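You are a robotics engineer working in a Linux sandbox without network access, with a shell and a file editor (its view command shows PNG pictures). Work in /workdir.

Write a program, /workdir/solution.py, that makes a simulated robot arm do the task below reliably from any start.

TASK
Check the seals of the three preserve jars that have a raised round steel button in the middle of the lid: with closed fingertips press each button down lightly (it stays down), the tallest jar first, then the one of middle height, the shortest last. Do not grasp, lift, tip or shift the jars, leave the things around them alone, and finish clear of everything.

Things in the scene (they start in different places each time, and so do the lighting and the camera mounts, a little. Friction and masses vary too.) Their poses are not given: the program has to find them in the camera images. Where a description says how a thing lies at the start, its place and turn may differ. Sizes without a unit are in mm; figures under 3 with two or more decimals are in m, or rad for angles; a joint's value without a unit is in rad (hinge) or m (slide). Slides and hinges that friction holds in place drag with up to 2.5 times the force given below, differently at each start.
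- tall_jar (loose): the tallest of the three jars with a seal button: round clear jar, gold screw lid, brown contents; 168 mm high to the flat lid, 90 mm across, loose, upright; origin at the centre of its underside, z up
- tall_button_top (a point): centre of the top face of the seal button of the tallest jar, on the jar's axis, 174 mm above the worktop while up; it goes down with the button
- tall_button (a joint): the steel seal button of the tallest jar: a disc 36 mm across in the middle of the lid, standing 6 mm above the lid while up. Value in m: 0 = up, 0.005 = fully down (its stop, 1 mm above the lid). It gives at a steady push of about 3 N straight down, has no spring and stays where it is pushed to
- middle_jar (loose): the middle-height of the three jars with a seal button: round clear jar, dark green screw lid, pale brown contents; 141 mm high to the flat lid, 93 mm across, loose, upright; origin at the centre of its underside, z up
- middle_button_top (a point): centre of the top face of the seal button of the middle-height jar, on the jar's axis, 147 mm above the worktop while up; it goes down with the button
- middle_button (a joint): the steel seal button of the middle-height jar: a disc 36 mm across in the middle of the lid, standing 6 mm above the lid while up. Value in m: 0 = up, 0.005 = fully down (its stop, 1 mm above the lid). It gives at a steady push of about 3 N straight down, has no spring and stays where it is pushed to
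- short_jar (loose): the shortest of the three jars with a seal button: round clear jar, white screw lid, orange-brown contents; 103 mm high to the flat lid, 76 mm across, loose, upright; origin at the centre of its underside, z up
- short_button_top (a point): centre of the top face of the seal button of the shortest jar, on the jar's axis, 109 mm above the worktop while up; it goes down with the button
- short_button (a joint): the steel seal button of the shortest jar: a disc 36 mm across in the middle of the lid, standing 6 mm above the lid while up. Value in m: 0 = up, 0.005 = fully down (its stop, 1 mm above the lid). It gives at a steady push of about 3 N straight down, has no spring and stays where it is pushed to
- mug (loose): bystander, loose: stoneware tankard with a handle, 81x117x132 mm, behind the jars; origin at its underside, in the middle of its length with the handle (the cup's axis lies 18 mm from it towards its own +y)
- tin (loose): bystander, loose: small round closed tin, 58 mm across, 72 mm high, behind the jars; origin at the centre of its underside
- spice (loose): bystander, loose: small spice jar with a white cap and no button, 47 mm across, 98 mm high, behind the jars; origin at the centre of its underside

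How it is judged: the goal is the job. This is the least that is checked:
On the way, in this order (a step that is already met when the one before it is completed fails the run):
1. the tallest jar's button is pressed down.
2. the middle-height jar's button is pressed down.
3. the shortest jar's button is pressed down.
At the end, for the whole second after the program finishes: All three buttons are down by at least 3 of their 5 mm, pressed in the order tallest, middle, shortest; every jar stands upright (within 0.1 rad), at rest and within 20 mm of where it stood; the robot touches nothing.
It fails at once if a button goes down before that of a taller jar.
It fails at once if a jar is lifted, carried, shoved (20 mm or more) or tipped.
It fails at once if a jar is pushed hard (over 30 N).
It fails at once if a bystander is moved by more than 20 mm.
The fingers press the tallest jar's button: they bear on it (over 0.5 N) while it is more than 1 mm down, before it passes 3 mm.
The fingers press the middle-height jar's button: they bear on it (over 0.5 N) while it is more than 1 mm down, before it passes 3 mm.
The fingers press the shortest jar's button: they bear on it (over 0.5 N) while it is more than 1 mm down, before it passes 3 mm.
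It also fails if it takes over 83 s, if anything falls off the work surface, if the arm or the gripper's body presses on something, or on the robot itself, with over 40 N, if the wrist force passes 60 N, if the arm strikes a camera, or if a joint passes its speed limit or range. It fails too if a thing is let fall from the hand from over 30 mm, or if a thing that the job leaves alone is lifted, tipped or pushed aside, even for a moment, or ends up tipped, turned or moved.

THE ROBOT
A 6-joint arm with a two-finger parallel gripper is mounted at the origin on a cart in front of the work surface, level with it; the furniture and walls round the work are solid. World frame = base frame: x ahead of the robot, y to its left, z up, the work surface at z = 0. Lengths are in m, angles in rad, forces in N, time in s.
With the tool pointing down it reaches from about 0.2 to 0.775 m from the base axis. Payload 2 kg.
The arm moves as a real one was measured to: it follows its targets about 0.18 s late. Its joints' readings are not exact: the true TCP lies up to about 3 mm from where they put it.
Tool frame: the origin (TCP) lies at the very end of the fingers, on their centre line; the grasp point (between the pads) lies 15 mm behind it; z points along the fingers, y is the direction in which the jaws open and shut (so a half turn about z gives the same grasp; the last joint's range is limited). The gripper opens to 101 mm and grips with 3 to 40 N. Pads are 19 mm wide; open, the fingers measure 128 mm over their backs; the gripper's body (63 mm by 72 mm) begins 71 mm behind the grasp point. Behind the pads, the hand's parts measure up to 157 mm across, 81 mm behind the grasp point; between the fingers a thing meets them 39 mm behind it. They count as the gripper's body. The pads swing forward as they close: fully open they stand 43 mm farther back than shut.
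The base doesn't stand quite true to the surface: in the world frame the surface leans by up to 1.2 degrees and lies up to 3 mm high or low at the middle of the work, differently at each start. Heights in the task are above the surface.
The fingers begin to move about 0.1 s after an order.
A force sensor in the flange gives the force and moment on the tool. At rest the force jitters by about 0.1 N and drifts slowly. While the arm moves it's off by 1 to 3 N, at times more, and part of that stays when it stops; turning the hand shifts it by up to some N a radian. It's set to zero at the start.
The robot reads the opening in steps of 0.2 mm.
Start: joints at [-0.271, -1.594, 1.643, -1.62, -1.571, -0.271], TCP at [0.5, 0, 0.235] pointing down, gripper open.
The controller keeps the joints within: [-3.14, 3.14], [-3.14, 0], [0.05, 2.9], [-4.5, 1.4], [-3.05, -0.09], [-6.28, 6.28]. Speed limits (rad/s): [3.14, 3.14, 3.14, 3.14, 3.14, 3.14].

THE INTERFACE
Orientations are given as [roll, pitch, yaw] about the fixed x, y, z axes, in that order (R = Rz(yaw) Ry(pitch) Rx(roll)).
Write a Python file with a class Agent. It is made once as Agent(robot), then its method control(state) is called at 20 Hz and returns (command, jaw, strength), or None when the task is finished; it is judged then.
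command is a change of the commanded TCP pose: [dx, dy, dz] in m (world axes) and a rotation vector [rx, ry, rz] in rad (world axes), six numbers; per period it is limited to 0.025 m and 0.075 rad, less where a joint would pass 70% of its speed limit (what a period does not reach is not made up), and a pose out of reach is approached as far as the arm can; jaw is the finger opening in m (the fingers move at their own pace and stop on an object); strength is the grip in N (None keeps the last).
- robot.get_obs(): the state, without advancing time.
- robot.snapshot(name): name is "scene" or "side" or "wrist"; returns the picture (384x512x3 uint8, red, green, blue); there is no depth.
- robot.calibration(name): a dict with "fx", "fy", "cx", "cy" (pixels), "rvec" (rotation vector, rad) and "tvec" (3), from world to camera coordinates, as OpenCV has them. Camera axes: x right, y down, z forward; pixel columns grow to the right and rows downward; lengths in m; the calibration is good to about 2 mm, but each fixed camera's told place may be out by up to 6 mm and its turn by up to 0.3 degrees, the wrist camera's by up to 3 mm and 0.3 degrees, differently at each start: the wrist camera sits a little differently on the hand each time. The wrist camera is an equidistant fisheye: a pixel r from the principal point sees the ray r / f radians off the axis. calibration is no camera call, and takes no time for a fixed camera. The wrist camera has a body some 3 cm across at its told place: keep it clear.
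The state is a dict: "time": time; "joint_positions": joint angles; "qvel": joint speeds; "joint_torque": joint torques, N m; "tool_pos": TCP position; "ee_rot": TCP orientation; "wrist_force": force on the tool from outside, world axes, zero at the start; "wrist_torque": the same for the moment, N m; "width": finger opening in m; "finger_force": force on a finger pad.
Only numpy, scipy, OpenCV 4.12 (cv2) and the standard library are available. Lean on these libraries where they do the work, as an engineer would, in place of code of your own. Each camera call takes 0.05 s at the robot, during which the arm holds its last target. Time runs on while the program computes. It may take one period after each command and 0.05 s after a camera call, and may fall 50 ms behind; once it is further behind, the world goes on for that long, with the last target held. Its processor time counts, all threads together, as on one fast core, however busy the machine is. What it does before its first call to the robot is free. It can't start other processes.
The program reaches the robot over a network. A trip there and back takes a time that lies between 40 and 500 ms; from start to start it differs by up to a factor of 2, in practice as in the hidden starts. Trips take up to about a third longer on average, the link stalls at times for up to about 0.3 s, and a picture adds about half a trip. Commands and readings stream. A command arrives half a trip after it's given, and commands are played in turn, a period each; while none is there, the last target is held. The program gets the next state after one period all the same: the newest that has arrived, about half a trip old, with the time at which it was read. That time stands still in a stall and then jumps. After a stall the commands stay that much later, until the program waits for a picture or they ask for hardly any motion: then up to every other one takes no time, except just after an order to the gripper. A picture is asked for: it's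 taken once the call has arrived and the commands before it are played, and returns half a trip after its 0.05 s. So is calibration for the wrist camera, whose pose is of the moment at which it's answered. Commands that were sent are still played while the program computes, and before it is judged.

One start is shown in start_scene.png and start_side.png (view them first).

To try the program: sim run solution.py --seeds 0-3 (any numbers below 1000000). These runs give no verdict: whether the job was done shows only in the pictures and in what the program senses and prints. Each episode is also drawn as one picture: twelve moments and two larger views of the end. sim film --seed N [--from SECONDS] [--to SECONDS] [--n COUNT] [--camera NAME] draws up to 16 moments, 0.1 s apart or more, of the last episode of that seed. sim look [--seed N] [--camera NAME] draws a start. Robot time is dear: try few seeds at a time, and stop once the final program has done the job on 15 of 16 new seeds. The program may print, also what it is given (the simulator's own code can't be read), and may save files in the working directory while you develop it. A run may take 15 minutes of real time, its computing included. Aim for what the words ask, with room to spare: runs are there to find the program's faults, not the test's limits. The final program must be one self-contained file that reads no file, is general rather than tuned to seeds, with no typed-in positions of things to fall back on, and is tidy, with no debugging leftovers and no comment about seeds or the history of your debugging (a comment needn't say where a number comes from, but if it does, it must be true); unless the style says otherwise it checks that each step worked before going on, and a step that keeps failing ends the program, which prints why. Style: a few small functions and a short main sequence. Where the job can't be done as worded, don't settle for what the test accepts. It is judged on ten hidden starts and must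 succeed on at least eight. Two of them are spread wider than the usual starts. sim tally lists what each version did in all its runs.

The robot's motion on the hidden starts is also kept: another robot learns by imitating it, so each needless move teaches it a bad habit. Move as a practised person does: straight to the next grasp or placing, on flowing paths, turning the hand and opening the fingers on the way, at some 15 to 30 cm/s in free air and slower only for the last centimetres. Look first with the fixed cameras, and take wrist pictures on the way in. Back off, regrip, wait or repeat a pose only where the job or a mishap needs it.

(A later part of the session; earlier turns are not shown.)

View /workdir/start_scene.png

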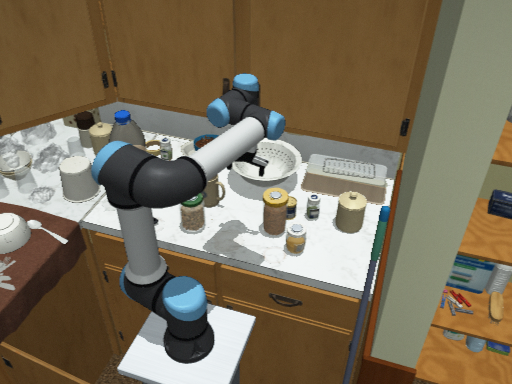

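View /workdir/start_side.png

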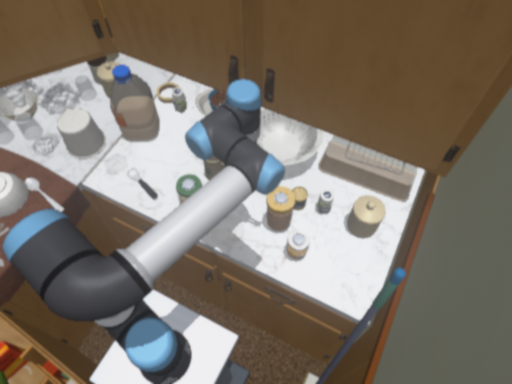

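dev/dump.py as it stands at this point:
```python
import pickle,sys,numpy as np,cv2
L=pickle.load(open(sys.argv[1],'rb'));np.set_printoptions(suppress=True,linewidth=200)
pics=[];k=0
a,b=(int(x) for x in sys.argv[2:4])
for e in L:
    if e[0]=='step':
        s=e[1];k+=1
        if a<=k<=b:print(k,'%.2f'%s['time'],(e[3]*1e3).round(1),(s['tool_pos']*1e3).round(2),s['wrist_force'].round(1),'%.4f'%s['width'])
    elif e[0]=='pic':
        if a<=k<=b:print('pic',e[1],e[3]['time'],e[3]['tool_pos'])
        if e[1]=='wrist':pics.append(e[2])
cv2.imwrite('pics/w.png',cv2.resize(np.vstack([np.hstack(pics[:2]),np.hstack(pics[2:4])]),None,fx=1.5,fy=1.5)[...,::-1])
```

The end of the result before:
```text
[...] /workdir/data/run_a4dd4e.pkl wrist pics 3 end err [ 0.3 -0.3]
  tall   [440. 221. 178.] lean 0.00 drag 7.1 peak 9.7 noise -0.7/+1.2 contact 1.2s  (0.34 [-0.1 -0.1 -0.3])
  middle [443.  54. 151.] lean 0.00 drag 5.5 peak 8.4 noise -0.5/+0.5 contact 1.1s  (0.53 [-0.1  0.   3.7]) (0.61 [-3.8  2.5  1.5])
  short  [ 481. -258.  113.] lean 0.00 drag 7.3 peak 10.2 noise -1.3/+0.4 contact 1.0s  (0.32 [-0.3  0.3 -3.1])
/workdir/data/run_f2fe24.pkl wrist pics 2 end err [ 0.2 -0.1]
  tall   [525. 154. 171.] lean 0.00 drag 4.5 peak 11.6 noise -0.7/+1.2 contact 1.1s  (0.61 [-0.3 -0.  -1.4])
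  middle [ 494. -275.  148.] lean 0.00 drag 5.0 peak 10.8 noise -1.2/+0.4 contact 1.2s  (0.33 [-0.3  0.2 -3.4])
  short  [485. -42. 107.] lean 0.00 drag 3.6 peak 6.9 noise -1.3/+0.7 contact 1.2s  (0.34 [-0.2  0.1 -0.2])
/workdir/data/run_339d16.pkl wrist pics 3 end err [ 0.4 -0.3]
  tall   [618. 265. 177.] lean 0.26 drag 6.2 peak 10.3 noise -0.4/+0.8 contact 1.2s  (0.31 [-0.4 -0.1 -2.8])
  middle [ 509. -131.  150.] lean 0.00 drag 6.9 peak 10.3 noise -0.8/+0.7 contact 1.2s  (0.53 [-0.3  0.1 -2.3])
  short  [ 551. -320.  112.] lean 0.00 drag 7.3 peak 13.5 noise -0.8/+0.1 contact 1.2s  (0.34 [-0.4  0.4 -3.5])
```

```bash
cd /workdir; python3 dev/ana.py -f data/run_0daa31.pkl | head -4; python3 dev/dump.py data/run_0daa31.pkl 40 115 2>/dev/null | cut -c1-120
```

View /workdir/pics/film_17_2004.png

```text
data/run_0daa31.pkl wrist pics 2 end err [ 0.3 -0.3]
  tall   [540. 212. 169.] lean 0.00 drag 6.7 peak 8.0 noise -1.1/+3.0 contact 0.6s  (0.34 [-0.1  0.   0.7])
[ 1.1  1.3  1.1  1.   1.7  2.1  1.2  0.8  0.8  0.8  0.4  0.1  0.3  1.4  1.   1.2  0.8  0.5  0.5  0.6  0.6  0.7  0.4  0.1  0.2  0.2  0.1 -0.4  0.2  0.5  0.7  1.2  1.1  0.4  0.5  0.9  0.6  2.9  3.6  3.7  3.5  3.5  3.6
  3.7  3.5  3.   2.9  2.4  2.7  3.4  4.   3.8  7.   7.7  8.   8.1  8.4  8.5  8.6  8.5  8.7  8.7  8.7  8.5  7.8 -0.7]
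40 4.82 [540.9 210.4 201.9   0. ] [542.99 207.01 244.  ] [ 0.8 -0.4 -0.6] -0.0000
41 4.87 [540.5 211.  194.1   0. ] [543. 207. 244.] [ 0.8 -0.4 -0.4] -0.0000
42 4.92 [540.2 211.5 187.8   0. ] [543.   206.99 243.98] [ 0.6 -0.2 -0.3] -0.0000
43 5.00 [540.  211.9 183.3   0. ] [543.01 207.03 243.64] [ 1.2 -1.  -0.3] -0.0000
44 5.05 [539.8 212.1 180.4   0. ] [543.01 207.1  242.87] [ 1.7 -1.   0.4] -0.0000
45 5.10 [539.8 212.3 178.8   0. ] [542.93 207.24 241.21] [ 1.5 -1.   1.1] -0.0000
46 5.11 [539.7 212.3 178.2   0. ] [542.93 207.26 240.87] [ 1.6 -0.6  1.3] -0.0000
47 5.15 [539.7 212.3 178.1   0. ] [542.87 207.47 238.55] [ 1.  -0.   1.1] -0.0000
48 5.20 [539.7 212.3 177.7   0. ] [542.75 207.79 234.54] [1.1 0.1 1. ] -0.0000
49 5.25 [539.7 212.3 177.3   0. ] [542.43 208.17 229.73] [ 1.3 -0.2  1.7] -0.0000
50 5.34 [539.7 212.3 176.9   0. ] [542.08 209.02 219.5 ] [ 0.6 -0.3  2.1] -0.0000
51 5.39 [539.7 212.3 176.5   0. ] [541.74 209.59 212.42] [0.8 0.6 1.2] -0.0000
52 5.43 [539.7 212.3 176.1   0. ] [541.41 210.07 206.29] [0.7 0.3 0.8] -0.0000
53 5.43 [539.7 212.3 175.7   0. ] [541.41 210.07 206.29] [0.7 0.3 0.8] -0.0000
54 5.43 [539.7 212.3 175.3   0. ] [541.41 210.07 206.29] [0.7 0.3 0.8] -0.0000
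55 5.47 [539.7 212.3 174.9   0. ] [541.05 210.54 200.4 ] [ 0.7 -0.4  0.4] -0.0000
56 5.53 [539.7 212.3 174.5   0. ] [540.65 211.03 194.11] [-0.2 -0.2  0.1] -0.0000
57 5.58 [539.7 212.3 174.1   0. ] [540.32 211.44 188.95] [0.2 0.9 0.3] -0.0000
58 5.75 [539.7 212.3 173.7   0. ] [539.82 212.16 179.91] [ 1.  -0.7  1.4] -0.0000
59 5.80 [539.7 212.3 173.3   0. ] [539.77 212.22 178.91] [ 1.4 -0.2  1. ] -0.0000
60 5.85 [539.7 212.3 172.9   0. ] [539.74 212.26 178.2 ] [ 0.8 -1.   1.2] -0.0000
61 5.90 [539.7 212.3 172.5   0. ] [539.74 212.28 177.65] [ 1.  -0.6  0.8] -0.0000
62 5.95 [539.7 212.3 172.1   0. ] [539.74 212.3  177.15] [ 0.7 -0.3  0.5] -0.0000
63 6.00 [539.7 212.3 171.7   0. ] [539.74 212.3  176.71] [ 0.6 -0.5  0.5] -0.0000
64 6.05 [539.7 212.3 171.3   0. ] [539.74 212.3  176.27] [ 1.2 -0.3  0.6] -0.0000
65 6.09 [539.7 212.3 170.9   0. ] [539.73 212.31 175.91] [ 1.4 -0.2  0.6] -0.0000
66 6.14 [539.7 212.3 170.5   0. ] [539.74 212.31 175.5 ] [ 2.2 -0.8  0.7] -0.0000
67 6.19 [539.7 212.3 170.1   0. ] [539.73 212.31 175.09] [ 2.  -0.9  0.4] -0.0000
68 6.24 [539.7 212.3 169.7   0. ] [539.73 212.31 174.69] [ 1.7 -0.6  0.1] -0.0000
69 6.26 [539.7 212.3 169.3   0. ] [539.73 212.31 174.55] [ 1.6 -0.4  0.2] -0.0000
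70 6.26 [539.7 212.3 168.9   0. ] [539.73 212.31 174.55] [ 1.6 -0.4  0.2] -0.0000
71 6.29 [539.7 212.3 168.6   0. ] [539.72 212.31 174.29] [ 1.6 -0.5  0.1] -0.0000
72 6.34 [539.7 212.3 168.2   0. ] [539.73 212.32 173.89] [ 1.4 -0.4 -0.4] -0.0000
73 6.39 [539.7 212.3 167.8   0. ] [539.74 212.32 173.5 ] [ 1.2 -0.8  0.2] -0.0000
74 6.52 [539.7 212.3 167.4   0. ] [539.73 212.31 172.49] [ 1.7 -0.6  0.5] -0.0000
75 6.57 [539.7 212.3 167.    0. ] [539.73 212.31 172.09] [ 1.5 -0.3  0.7] -0.0000
76 6.65 [539.7 212.3 166.6   0. ] [539.73 212.31 171.42] [ 1.4 -0.1  1.2] -0.0000
77 6.70 [539.7 212.3 166.2   0. ] [539.73 212.31 171.02] [ 1.1 -0.2  1.1] -0.0000
78 6.75 [539.7 212.3 165.8   0. ] [539.74 212.31 170.63] [ 1.2 -0.4  0.4] -0.0000
79 6.78 [539.7 212.3 165.4   0. ] [539.73 212.31 170.35] [ 1.1 -0.6  0.5] -0.0000
80 6.83 [539.7 212.3 165.    0. ] [539.73 212.31 169.96] [ 1.  -0.2  0.9] -0.0000
81 6.88 [539.7 212.3 164.6   0. ] [539.73 212.3  169.57] [ 1.4 -0.4  0.6] -0.0000
82 6.92 [539.7 212.3 164.2   0. ] [539.73 212.31 169.32] [ 0.7 -0.5  2.9] 0.0000
83 6.97 [539.7 212.3 163.8   0. ] [539.77 212.31 169.09] [ 0.2 -0.3  3.6] 0.0000
84 7.02 [539.7 212.3 163.6   0. ] [539.77 212.31 168.76] [-0.1 -0.7  3.7] 0.0000
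85 7.07 [539.7 212.3 163.6   0. ] [539.76 212.31 168.41] [ 0.  -0.5  3.5] 0.0000
86 7.08 [539.7 212.3 163.6   0. ] [539.76 212.31 168.29] [ 0.1 -0.7  3.5] 0.0000
87 7.12 [539.7 212.3 163.6   0. ] [539.76 212.3  168.07] [ 0.4 -0.8  3.6] 0.0000
88 7.17 [539.7 212.3 163.6   0. ] [539.76 212.31 167.73] [ 0.6 -0.4  3.7] 0.0000
89 7.22 [539.7 212.3 163.6   0. ] [539.77 212.3  167.37] [ 0.7 -0.4  3.5] 0.0000
90 7.35 [539.7 212.3 163.6   0. ] [539.77 212.29 166.53] [ 0.2 -0.5  3. ] 0.0000
91 7.40 [539.7 212.3 163.6   0. ] [539.77 212.29 166.2 ] [-0.4 -0.7  2.9] 0.0000
92 7.44 [539.7 212.3 163.6   0. ] [539.77 212.28 165.91] [-0.3 -0.4  2.4] 0.0000
93 7.49 [539.7 212.3 163.6   0. ] [539.77 212.27 165.51] [-0.3 -0.5  2.7] 0.0000
94 7.54 [539.7 212.3 163.6   0. ] [539.77 212.28 165.14] [-0.5 -0.2  3.4] 0.0000
95 7.60 [539.7 212.3 163.6   0. ] [539.76 212.28 164.7 ] [-0.6 -0.5  4. ] 0.0000
96 7.65 [539.7 212.3 163.6   0. ] [539.76 212.26 164.36] [-0.5 -0.6  3.8] 0.0000
97 7.70 [539.7 212.3 163.6   0. ] [539.8  212.26 164.21] [-1.7 -1.   7. ] 0.0000
98 7.76 [539.7 212.3 164.3   0. ] [539.82 212.27 164.19] [-1.9 -1.   7.7] 0.0000
99 7.81 [539.7 212.3 166.2   0. ] [539.84 212.27 164.18] [-2.1 -1.1  8. ] 0.0000
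100 7.86 [539.8 212.1 169.8   0. ] [539.86 212.28 164.19] [-2.  -1.1  8.1] 0.0000
101 7.91 [539.8 211.7 175.3   0.1] [539.85 212.27 164.17] [-2.1 -1.2  8.4] 0.0000
102 7.94 [540.  210.6 182.7   0.4] [539.85 212.27 164.18] [-2.2 -1.3  8.5] 0.0000
103 7.99 [540.3 208.1 191.8   0.9] [539.86 212.28 164.19] [-2.3 -1.2  8.6] 0.0000
104 8.04 [541.  203.2 201.7   2. ] [539.86 212.28 164.17] [-2.4 -1.3  8.5] 0.0000
105 8.07 [542.1 195.  210.7   3.8] [539.86 212.28 164.17] [-2.2 -1.1  8.7] 0.0000
106 8.07 [543.6 183.8 216.8   6.3] [539.86 212.28 164.17] [-2.2 -1.1  8.7] 0.0000
107 8.09 [545.2 171.2 219.7   9. ] [539.86 212.28 164.17] [-2.4 -1.   8.7] 0.0000
108 8.14 [547.  158.4 220.1  11.8] [539.86 212.28 164.17] [-2.3 -1.3  8.5] 0.0000
109 8.19 [548.7 145.5 220.1  14.7] [539.85 212.28 164.18] [-2.1 -1.3  7.8] 0.0000
110 8.35 [550.4 132.6 220.1  17.5] [539.64 212.17 166.12] [ 0.5 -0.7 -0.7] -0.0000
111 8.40 [552.2 119.8 220.1  20.3] [539.63 212.02 168.85] [ 0.2 -0.1 -0.9] -0.0000
112 8.40 [553.9 106.9 220.1  23.2] [539.63 212.02 168.85] [ 0.2 -0.1 -0.9] -0.0000
113 8.44 [555.6  94.  220.1  26. ] [539.67 211.69 172.27] [ 0.5  0.2 -0.8] -0.0000
114 8.49 [557.3  81.2 220.1  28.8] [539.85 210.74 177.86] [ 0.5  1.  -0.6] -0.0000
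115 8.54 [559.1  68.3 220.1  31.6] [540.22 208.73 184.93] [ 0.7  0.4 -0.8] -0.0000
```

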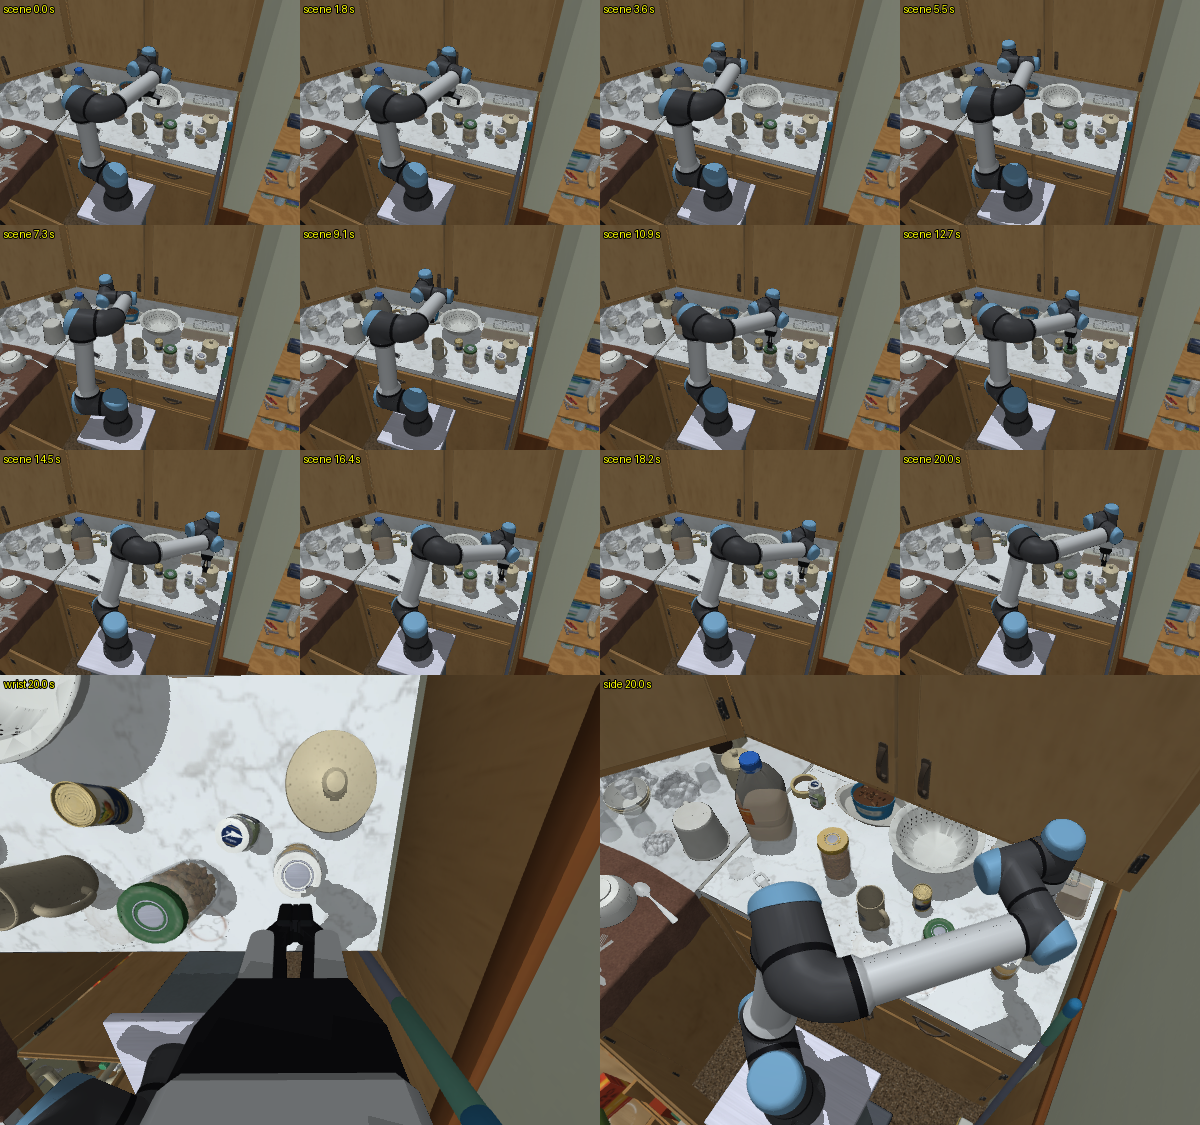

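```bash
cd /workdir; for r in 2005-2008 2009-2012 2013-2016; do sim run solution.py --seeds $r; done | tee dev/o2.txt | grep -v drawn
```

```text
seed 2005: ran (18.32 s, 0.05 s of it while the program computed)
  peaks (forces smoothed over 0.04 s; joint_speed as a share of its limit): {'wrist_N': 11.84, 'joint_speed': 0.2}
  printed:
    The tall jar's button went down 5.2 mm to its stop.
    The middle jar's button went down 5.5 mm to its stop.
    The short jar's button went down 5.5 mm to its stop.
seed 2006: ran (21.29 s, 0.05 s of it while the program computed)
  peaks (forces smoothed over 0.04 s; joint_speed as a share of its limit): {'wrist_N': 12.55, 'joint_speed': 0.24}
  printed:
    The tall jar's button went down 5.3 mm to its stop.
    The middle jar's button went down 5.7 mm to its stop.
    The short jar's button went down 5.4 mm to its stop.
seed 2007: ran (24.18 s, 0.05 s of it while the program computed)
  peaks (forces smoothed over 0.04 s; joint_speed as a share of its limit): {'wrist_N': 13.52, 'joint_speed': 0.19}
  printed:
    The tall jar's button went down 5.4 mm to its stop.
    The middle jar's button went down 5.2 mm to its stop.
    The short jar's button went down 6.1 mm to its stop.
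seed 2008: ran (20.88 s, 0.06 s of it while the program computed)
  peaks (forces smoothed over 0.04 s; joint_speed as a share of its limit): {'wrist_N': 13.42, 'joint_speed': 0.18}
  printed:
    The tall jar's button went down 5.4 mm to its stop.
    The middle jar's button went down 5.5 mm to its stop.
    The short jar's button went down 5.4 mm to its stop.
4 run
seed 2009: ran (19.37 s)
  peaks (forces smoothed over 0.04 s; joint_speed as a share of its limit): {'wrist_N': 14.23, 'joint_speed': 0.19}
  printed:
    The tall jar's button went down 5.4 mm to its stop.
    The middle jar's button went down 5.5 mm to its stop.
    The short jar's button went down 5.5 mm to its stop.
seed 2010: ran (19.54 s)
  peaks (forces smoothed over 0.04 s; joint_speed as a share of its limit): {'wrist_N': 11.64, 'joint_speed': 0.19}
  printed:
    The tall jar's button went down 5.3 mm to its stop.
    The middle jar's button went down 5.3 mm to its stop.
    The short jar's button went down 5.2 mm to its stop.
seed 2011: ran (20.82 s)
  peaks (forces smoothed over 0.04 s; joint_speed as a share of its limit): {'wrist_N': 12.28, 'joint_speed': 0.19}
  printed:
    The tall jar's button went down 5.6 mm to its stop.
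    The middle jar's button went down 5.3 mm to its stop.
    The short jar's button went down 5.2 mm to its stop.
seed 2012: ran (21.08 s, 0.05 s of it while the program computed)
  peaks (forces smoothed over 0.04 s; joint_speed as a share of its limit): {'wrist_N': 10.61, 'joint_speed': 0.19}
  printed:
    The tall jar's button went down 5.1 mm to its stop.
    The middle jar's button went down 6.2 mm to its stop.
    The short jar's button went down 5.1 mm to its stop.
4 run
seed 2013: ran (17.81 s, 0.05 s of it while the program computed)
  peaks (forces smoothed over 0.04 s; joint_speed as a share of its limit): {'wrist_N': 13.6, 'joint_speed': 0.18}
  printed:
    The tall jar's button went down 5.2 mm to its stop.
    The middle jar's button went down 5.6 mm to its stop.
    The short jar's button went down 5.6 mm to its stop.
seed 2014: ran (19.16 s, 0.05 s of it while the program computed)
  peaks (forces smoothed over 0.04 s; joint_speed as a share of its limit): {'wrist_N': 12.71, 'joint_speed': 0.18}
  printed:
    The tall jar's button went down 5.3 mm to its stop.
    The middle jar's button went down 5.5 mm to its stop.
    The short jar's button went down 5.3 mm to its stop.
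seed 2015: ran (19.02 s, 0.05 s of it while the program computed)
  peaks (forces smoothed over 0.04 s; joint_speed as a share of its limit): {'wrist_N': 14.91, 'joint_speed': 0.18}
  printed:
    The tall jar's button went down 5.3 mm to its stop.
    The middle jar's button went down 5.2 mm to its stop.
    The short jar's button went down 5.3 mm to its stop.
seed 2016: ran (21.82 s, 0.05 s of it while the program computed)
  peaks (forces smoothed over 0.04 s; joint_speed as a share of its limit): {'wrist_N': 13.94, 'joint_speed': 0.21}
  printed:
    The tall jar's button went down 5.4 mm to its stop.
    The middle jar's button went down 5.3 mm to its stop.
    The short jar's button went down 5.3 mm to its stop.
4 run
```

```bash
cd /workdir; python3 - <<'E'
import cv2,glob,numpy as np
A=[];B=[]
for s in range(2001,2017):
    im=cv2.imread(glob.glob(f'pics/film_*_{s}.png')[0])
    a=im[:225,:300][70:170,80:240];b=im[450:675,900:1200][70:170,80:240]
    g=lambda x:cv2.cvtColor(x,cv2.COLOR_BGR2GRAY)
    t=cv2.resize(np.dstack([g(a),g(a),g(b)]),None,fx=3,fy=3,interpolation=2);cv2.putText(t,str(s),(5,20),0,.7,(0,255,255),2);A.append(t)
    t=cv2.resize(im[675:985,:600],(480,248),interpolation=cv2.INTER_AREA);cv2.putText(t,str(s),(5,30),0,.7,(0,0,255),2);B.append(t)
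for n,T in(('a1',A),('all',B)):cv2.imwrite(f'pics/{n}.png',np.vstack([np.hstack(T[i:i+4]) for i in range(0,16,4)]))
E
sim tally
```

View /workdir/pics/a1.png

View /workdir/pics/all.png

```text
version 1, dev/grab.py: 4 runs, on seeds 0-3; peak wrist force 0 N, highest fall 0 mm, largest shift of a thing to be left alone 0 mm
version 2, dev/logged.py: 1 runs, on seeds 2; peak wrist force 31 N, highest fall 0 mm, largest shift of a thing to be left alone 1 mm
version 3, dev/logged.py: 4 runs, on seeds 0-1,3-4; peak wrist force 12 N, highest fall 0 mm, largest shift of a thing to be left alone 0 mm
version 4, dev/logged.py: 4 runs, on seeds 101,114,137,139; peak wrist force 18 N, highest fall 0 mm, largest shift of a thing to be left alone 0 mm
version 5, dev/logged.py: 4 runs, on seeds 2001-2004; peak wrist force 14 N, highest fall 0 mm, largest shift of a thing to be left alone 0 mm
version 6, solution.py as it stands: 12 runs, on seeds 2005-2016; peak wrist force 15 N, highest fall 0 mm, largest shift of a thing to be left alone 0 mm
```

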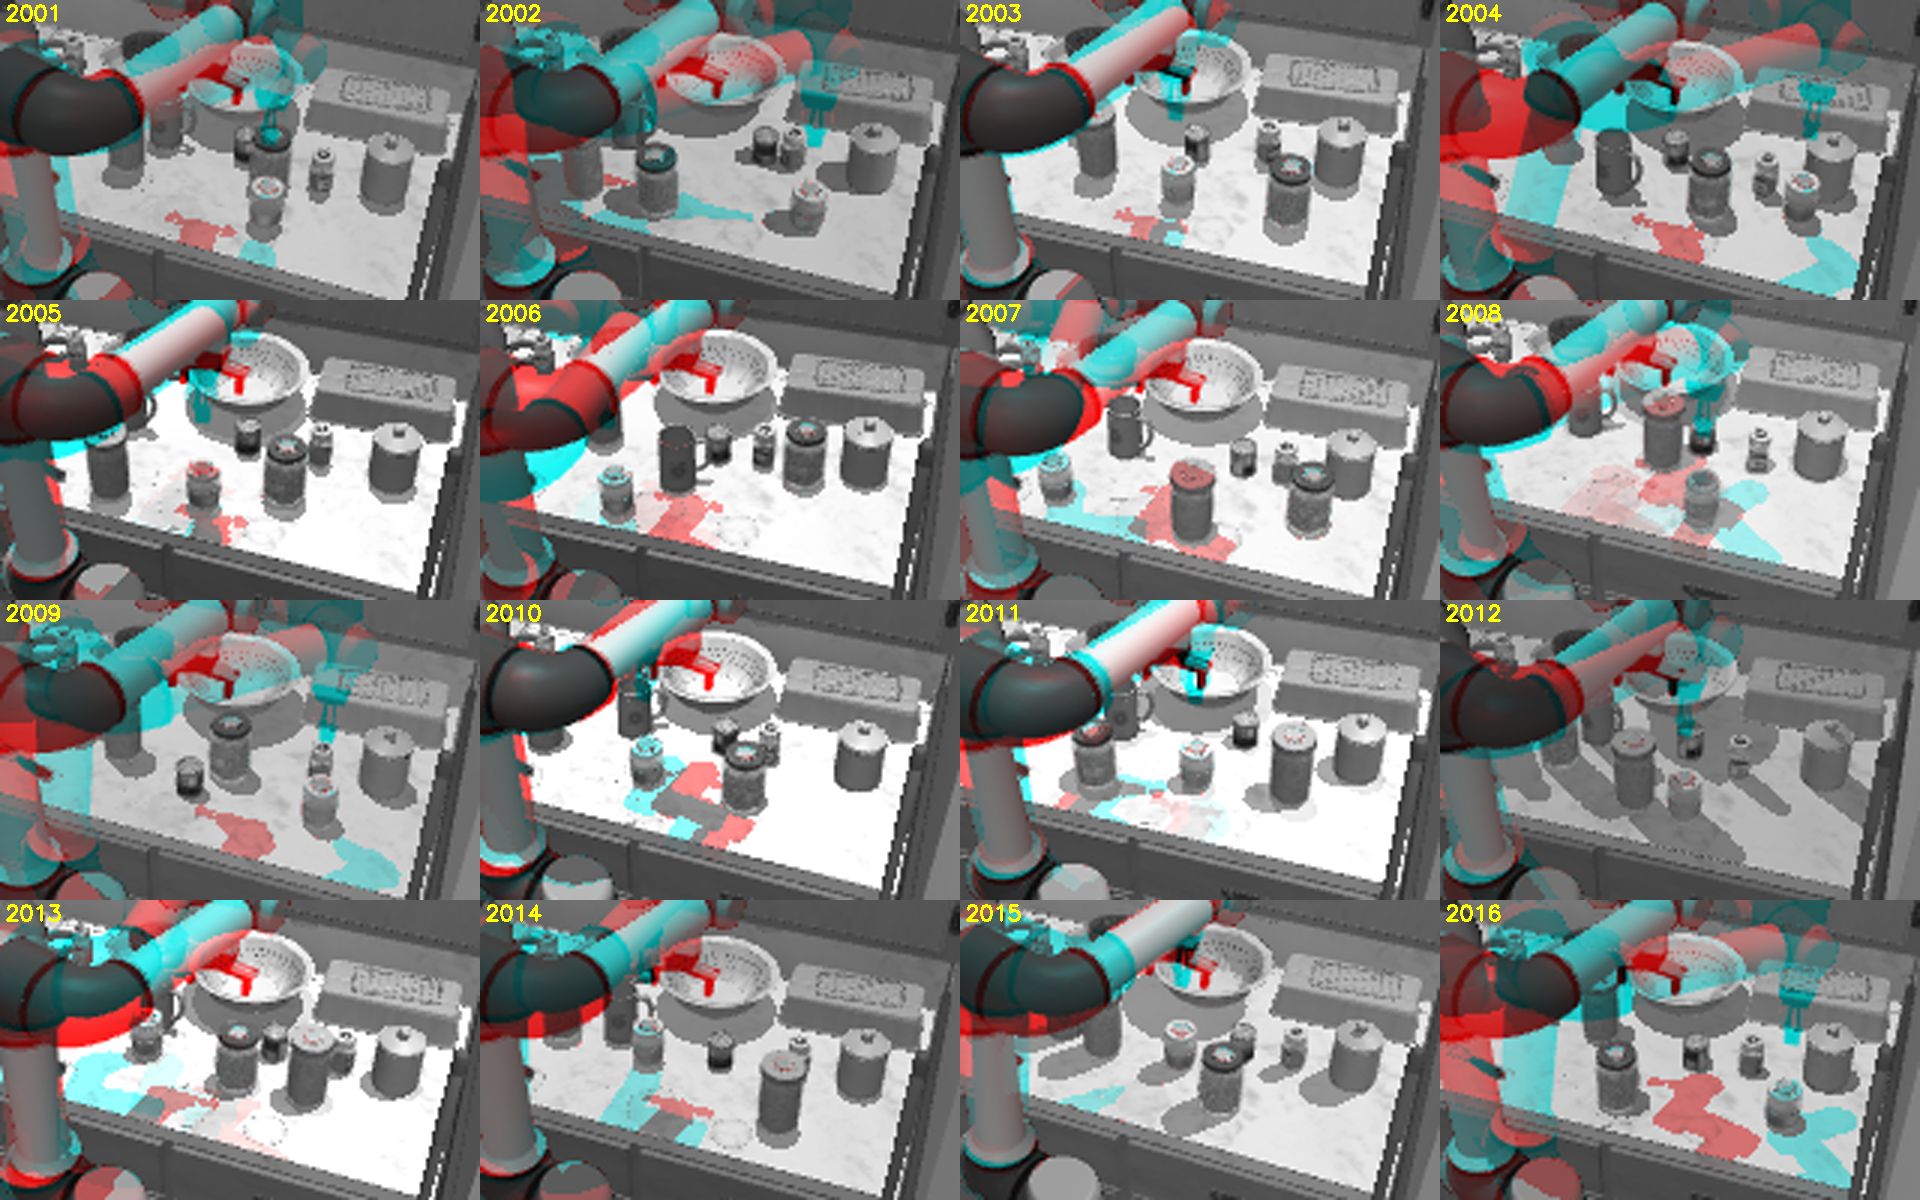

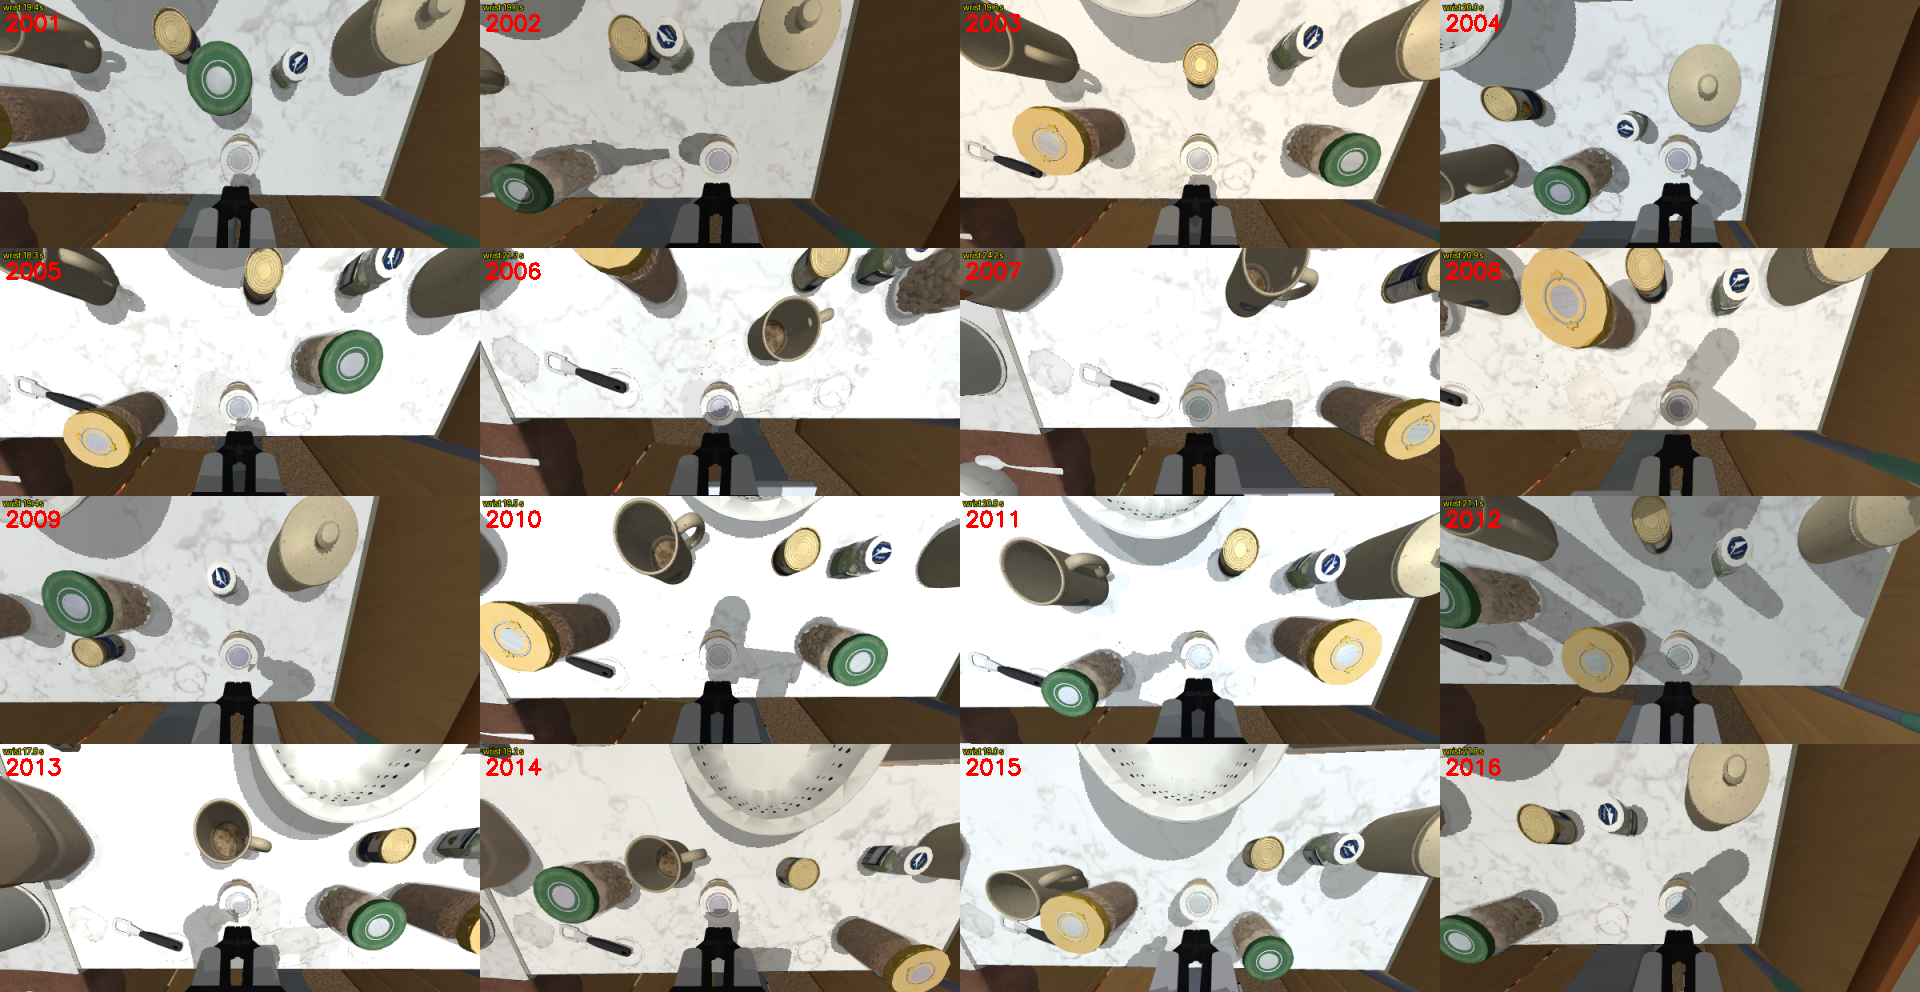

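```bash
cd /workdir; sim film --seed 2007 --n 16 --camera scene; cmp <(head -c $(stat -c%s solution.py) dev/logged.py) solution.py && echo "logged copy = solution + logger"; grep -nE "ALWAYS|LAST|seed|open\(|pickle|print" solution.py; wc -l solution.py
```

```text
picture: /workdir/pics/part_1_2007.png
logged copy = solution + logger
317:                print(f"The {jar.name} jar's button went down {1000 * way:.1f} mm to its stop.")
320:            print(f"Stopped: {failure}.")
322 solution.py
```

View /workdir/pics/part_1_2007.png

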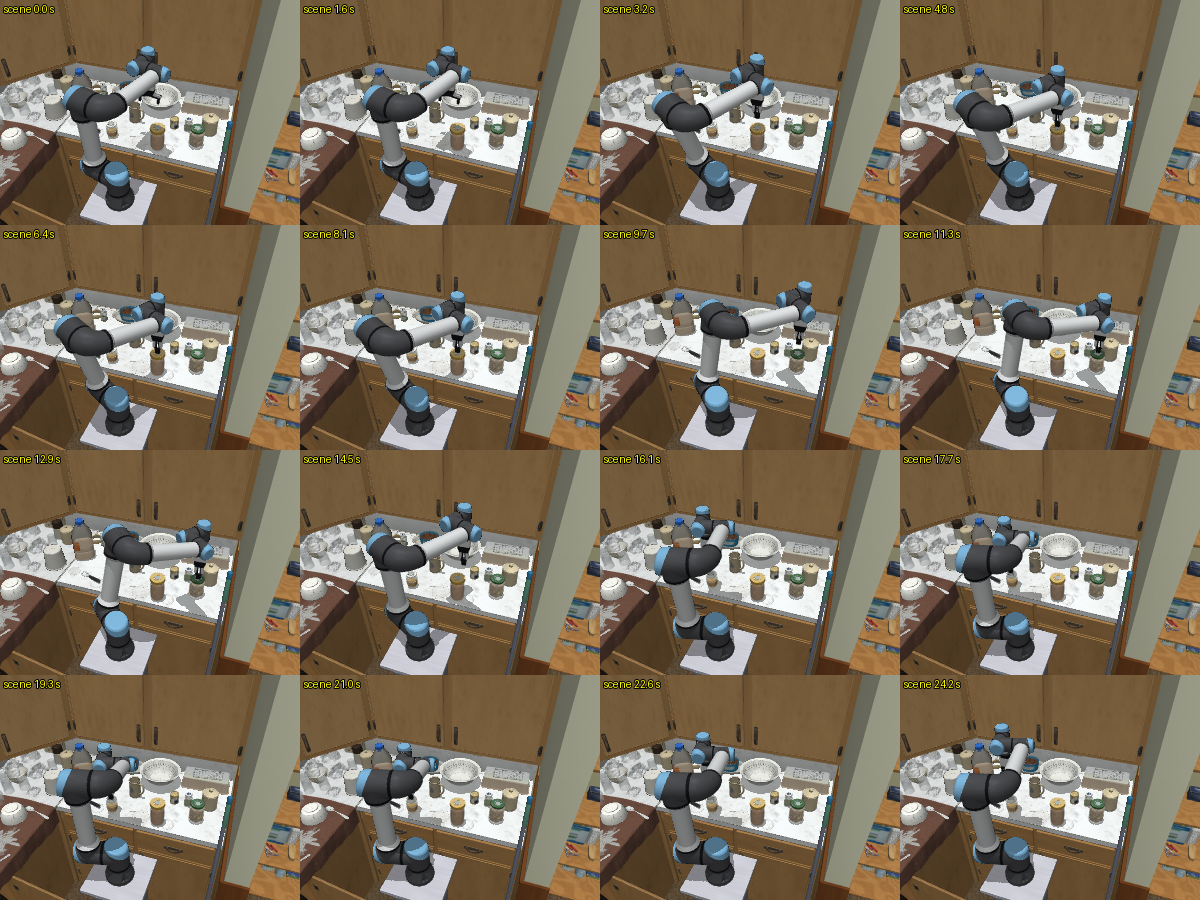

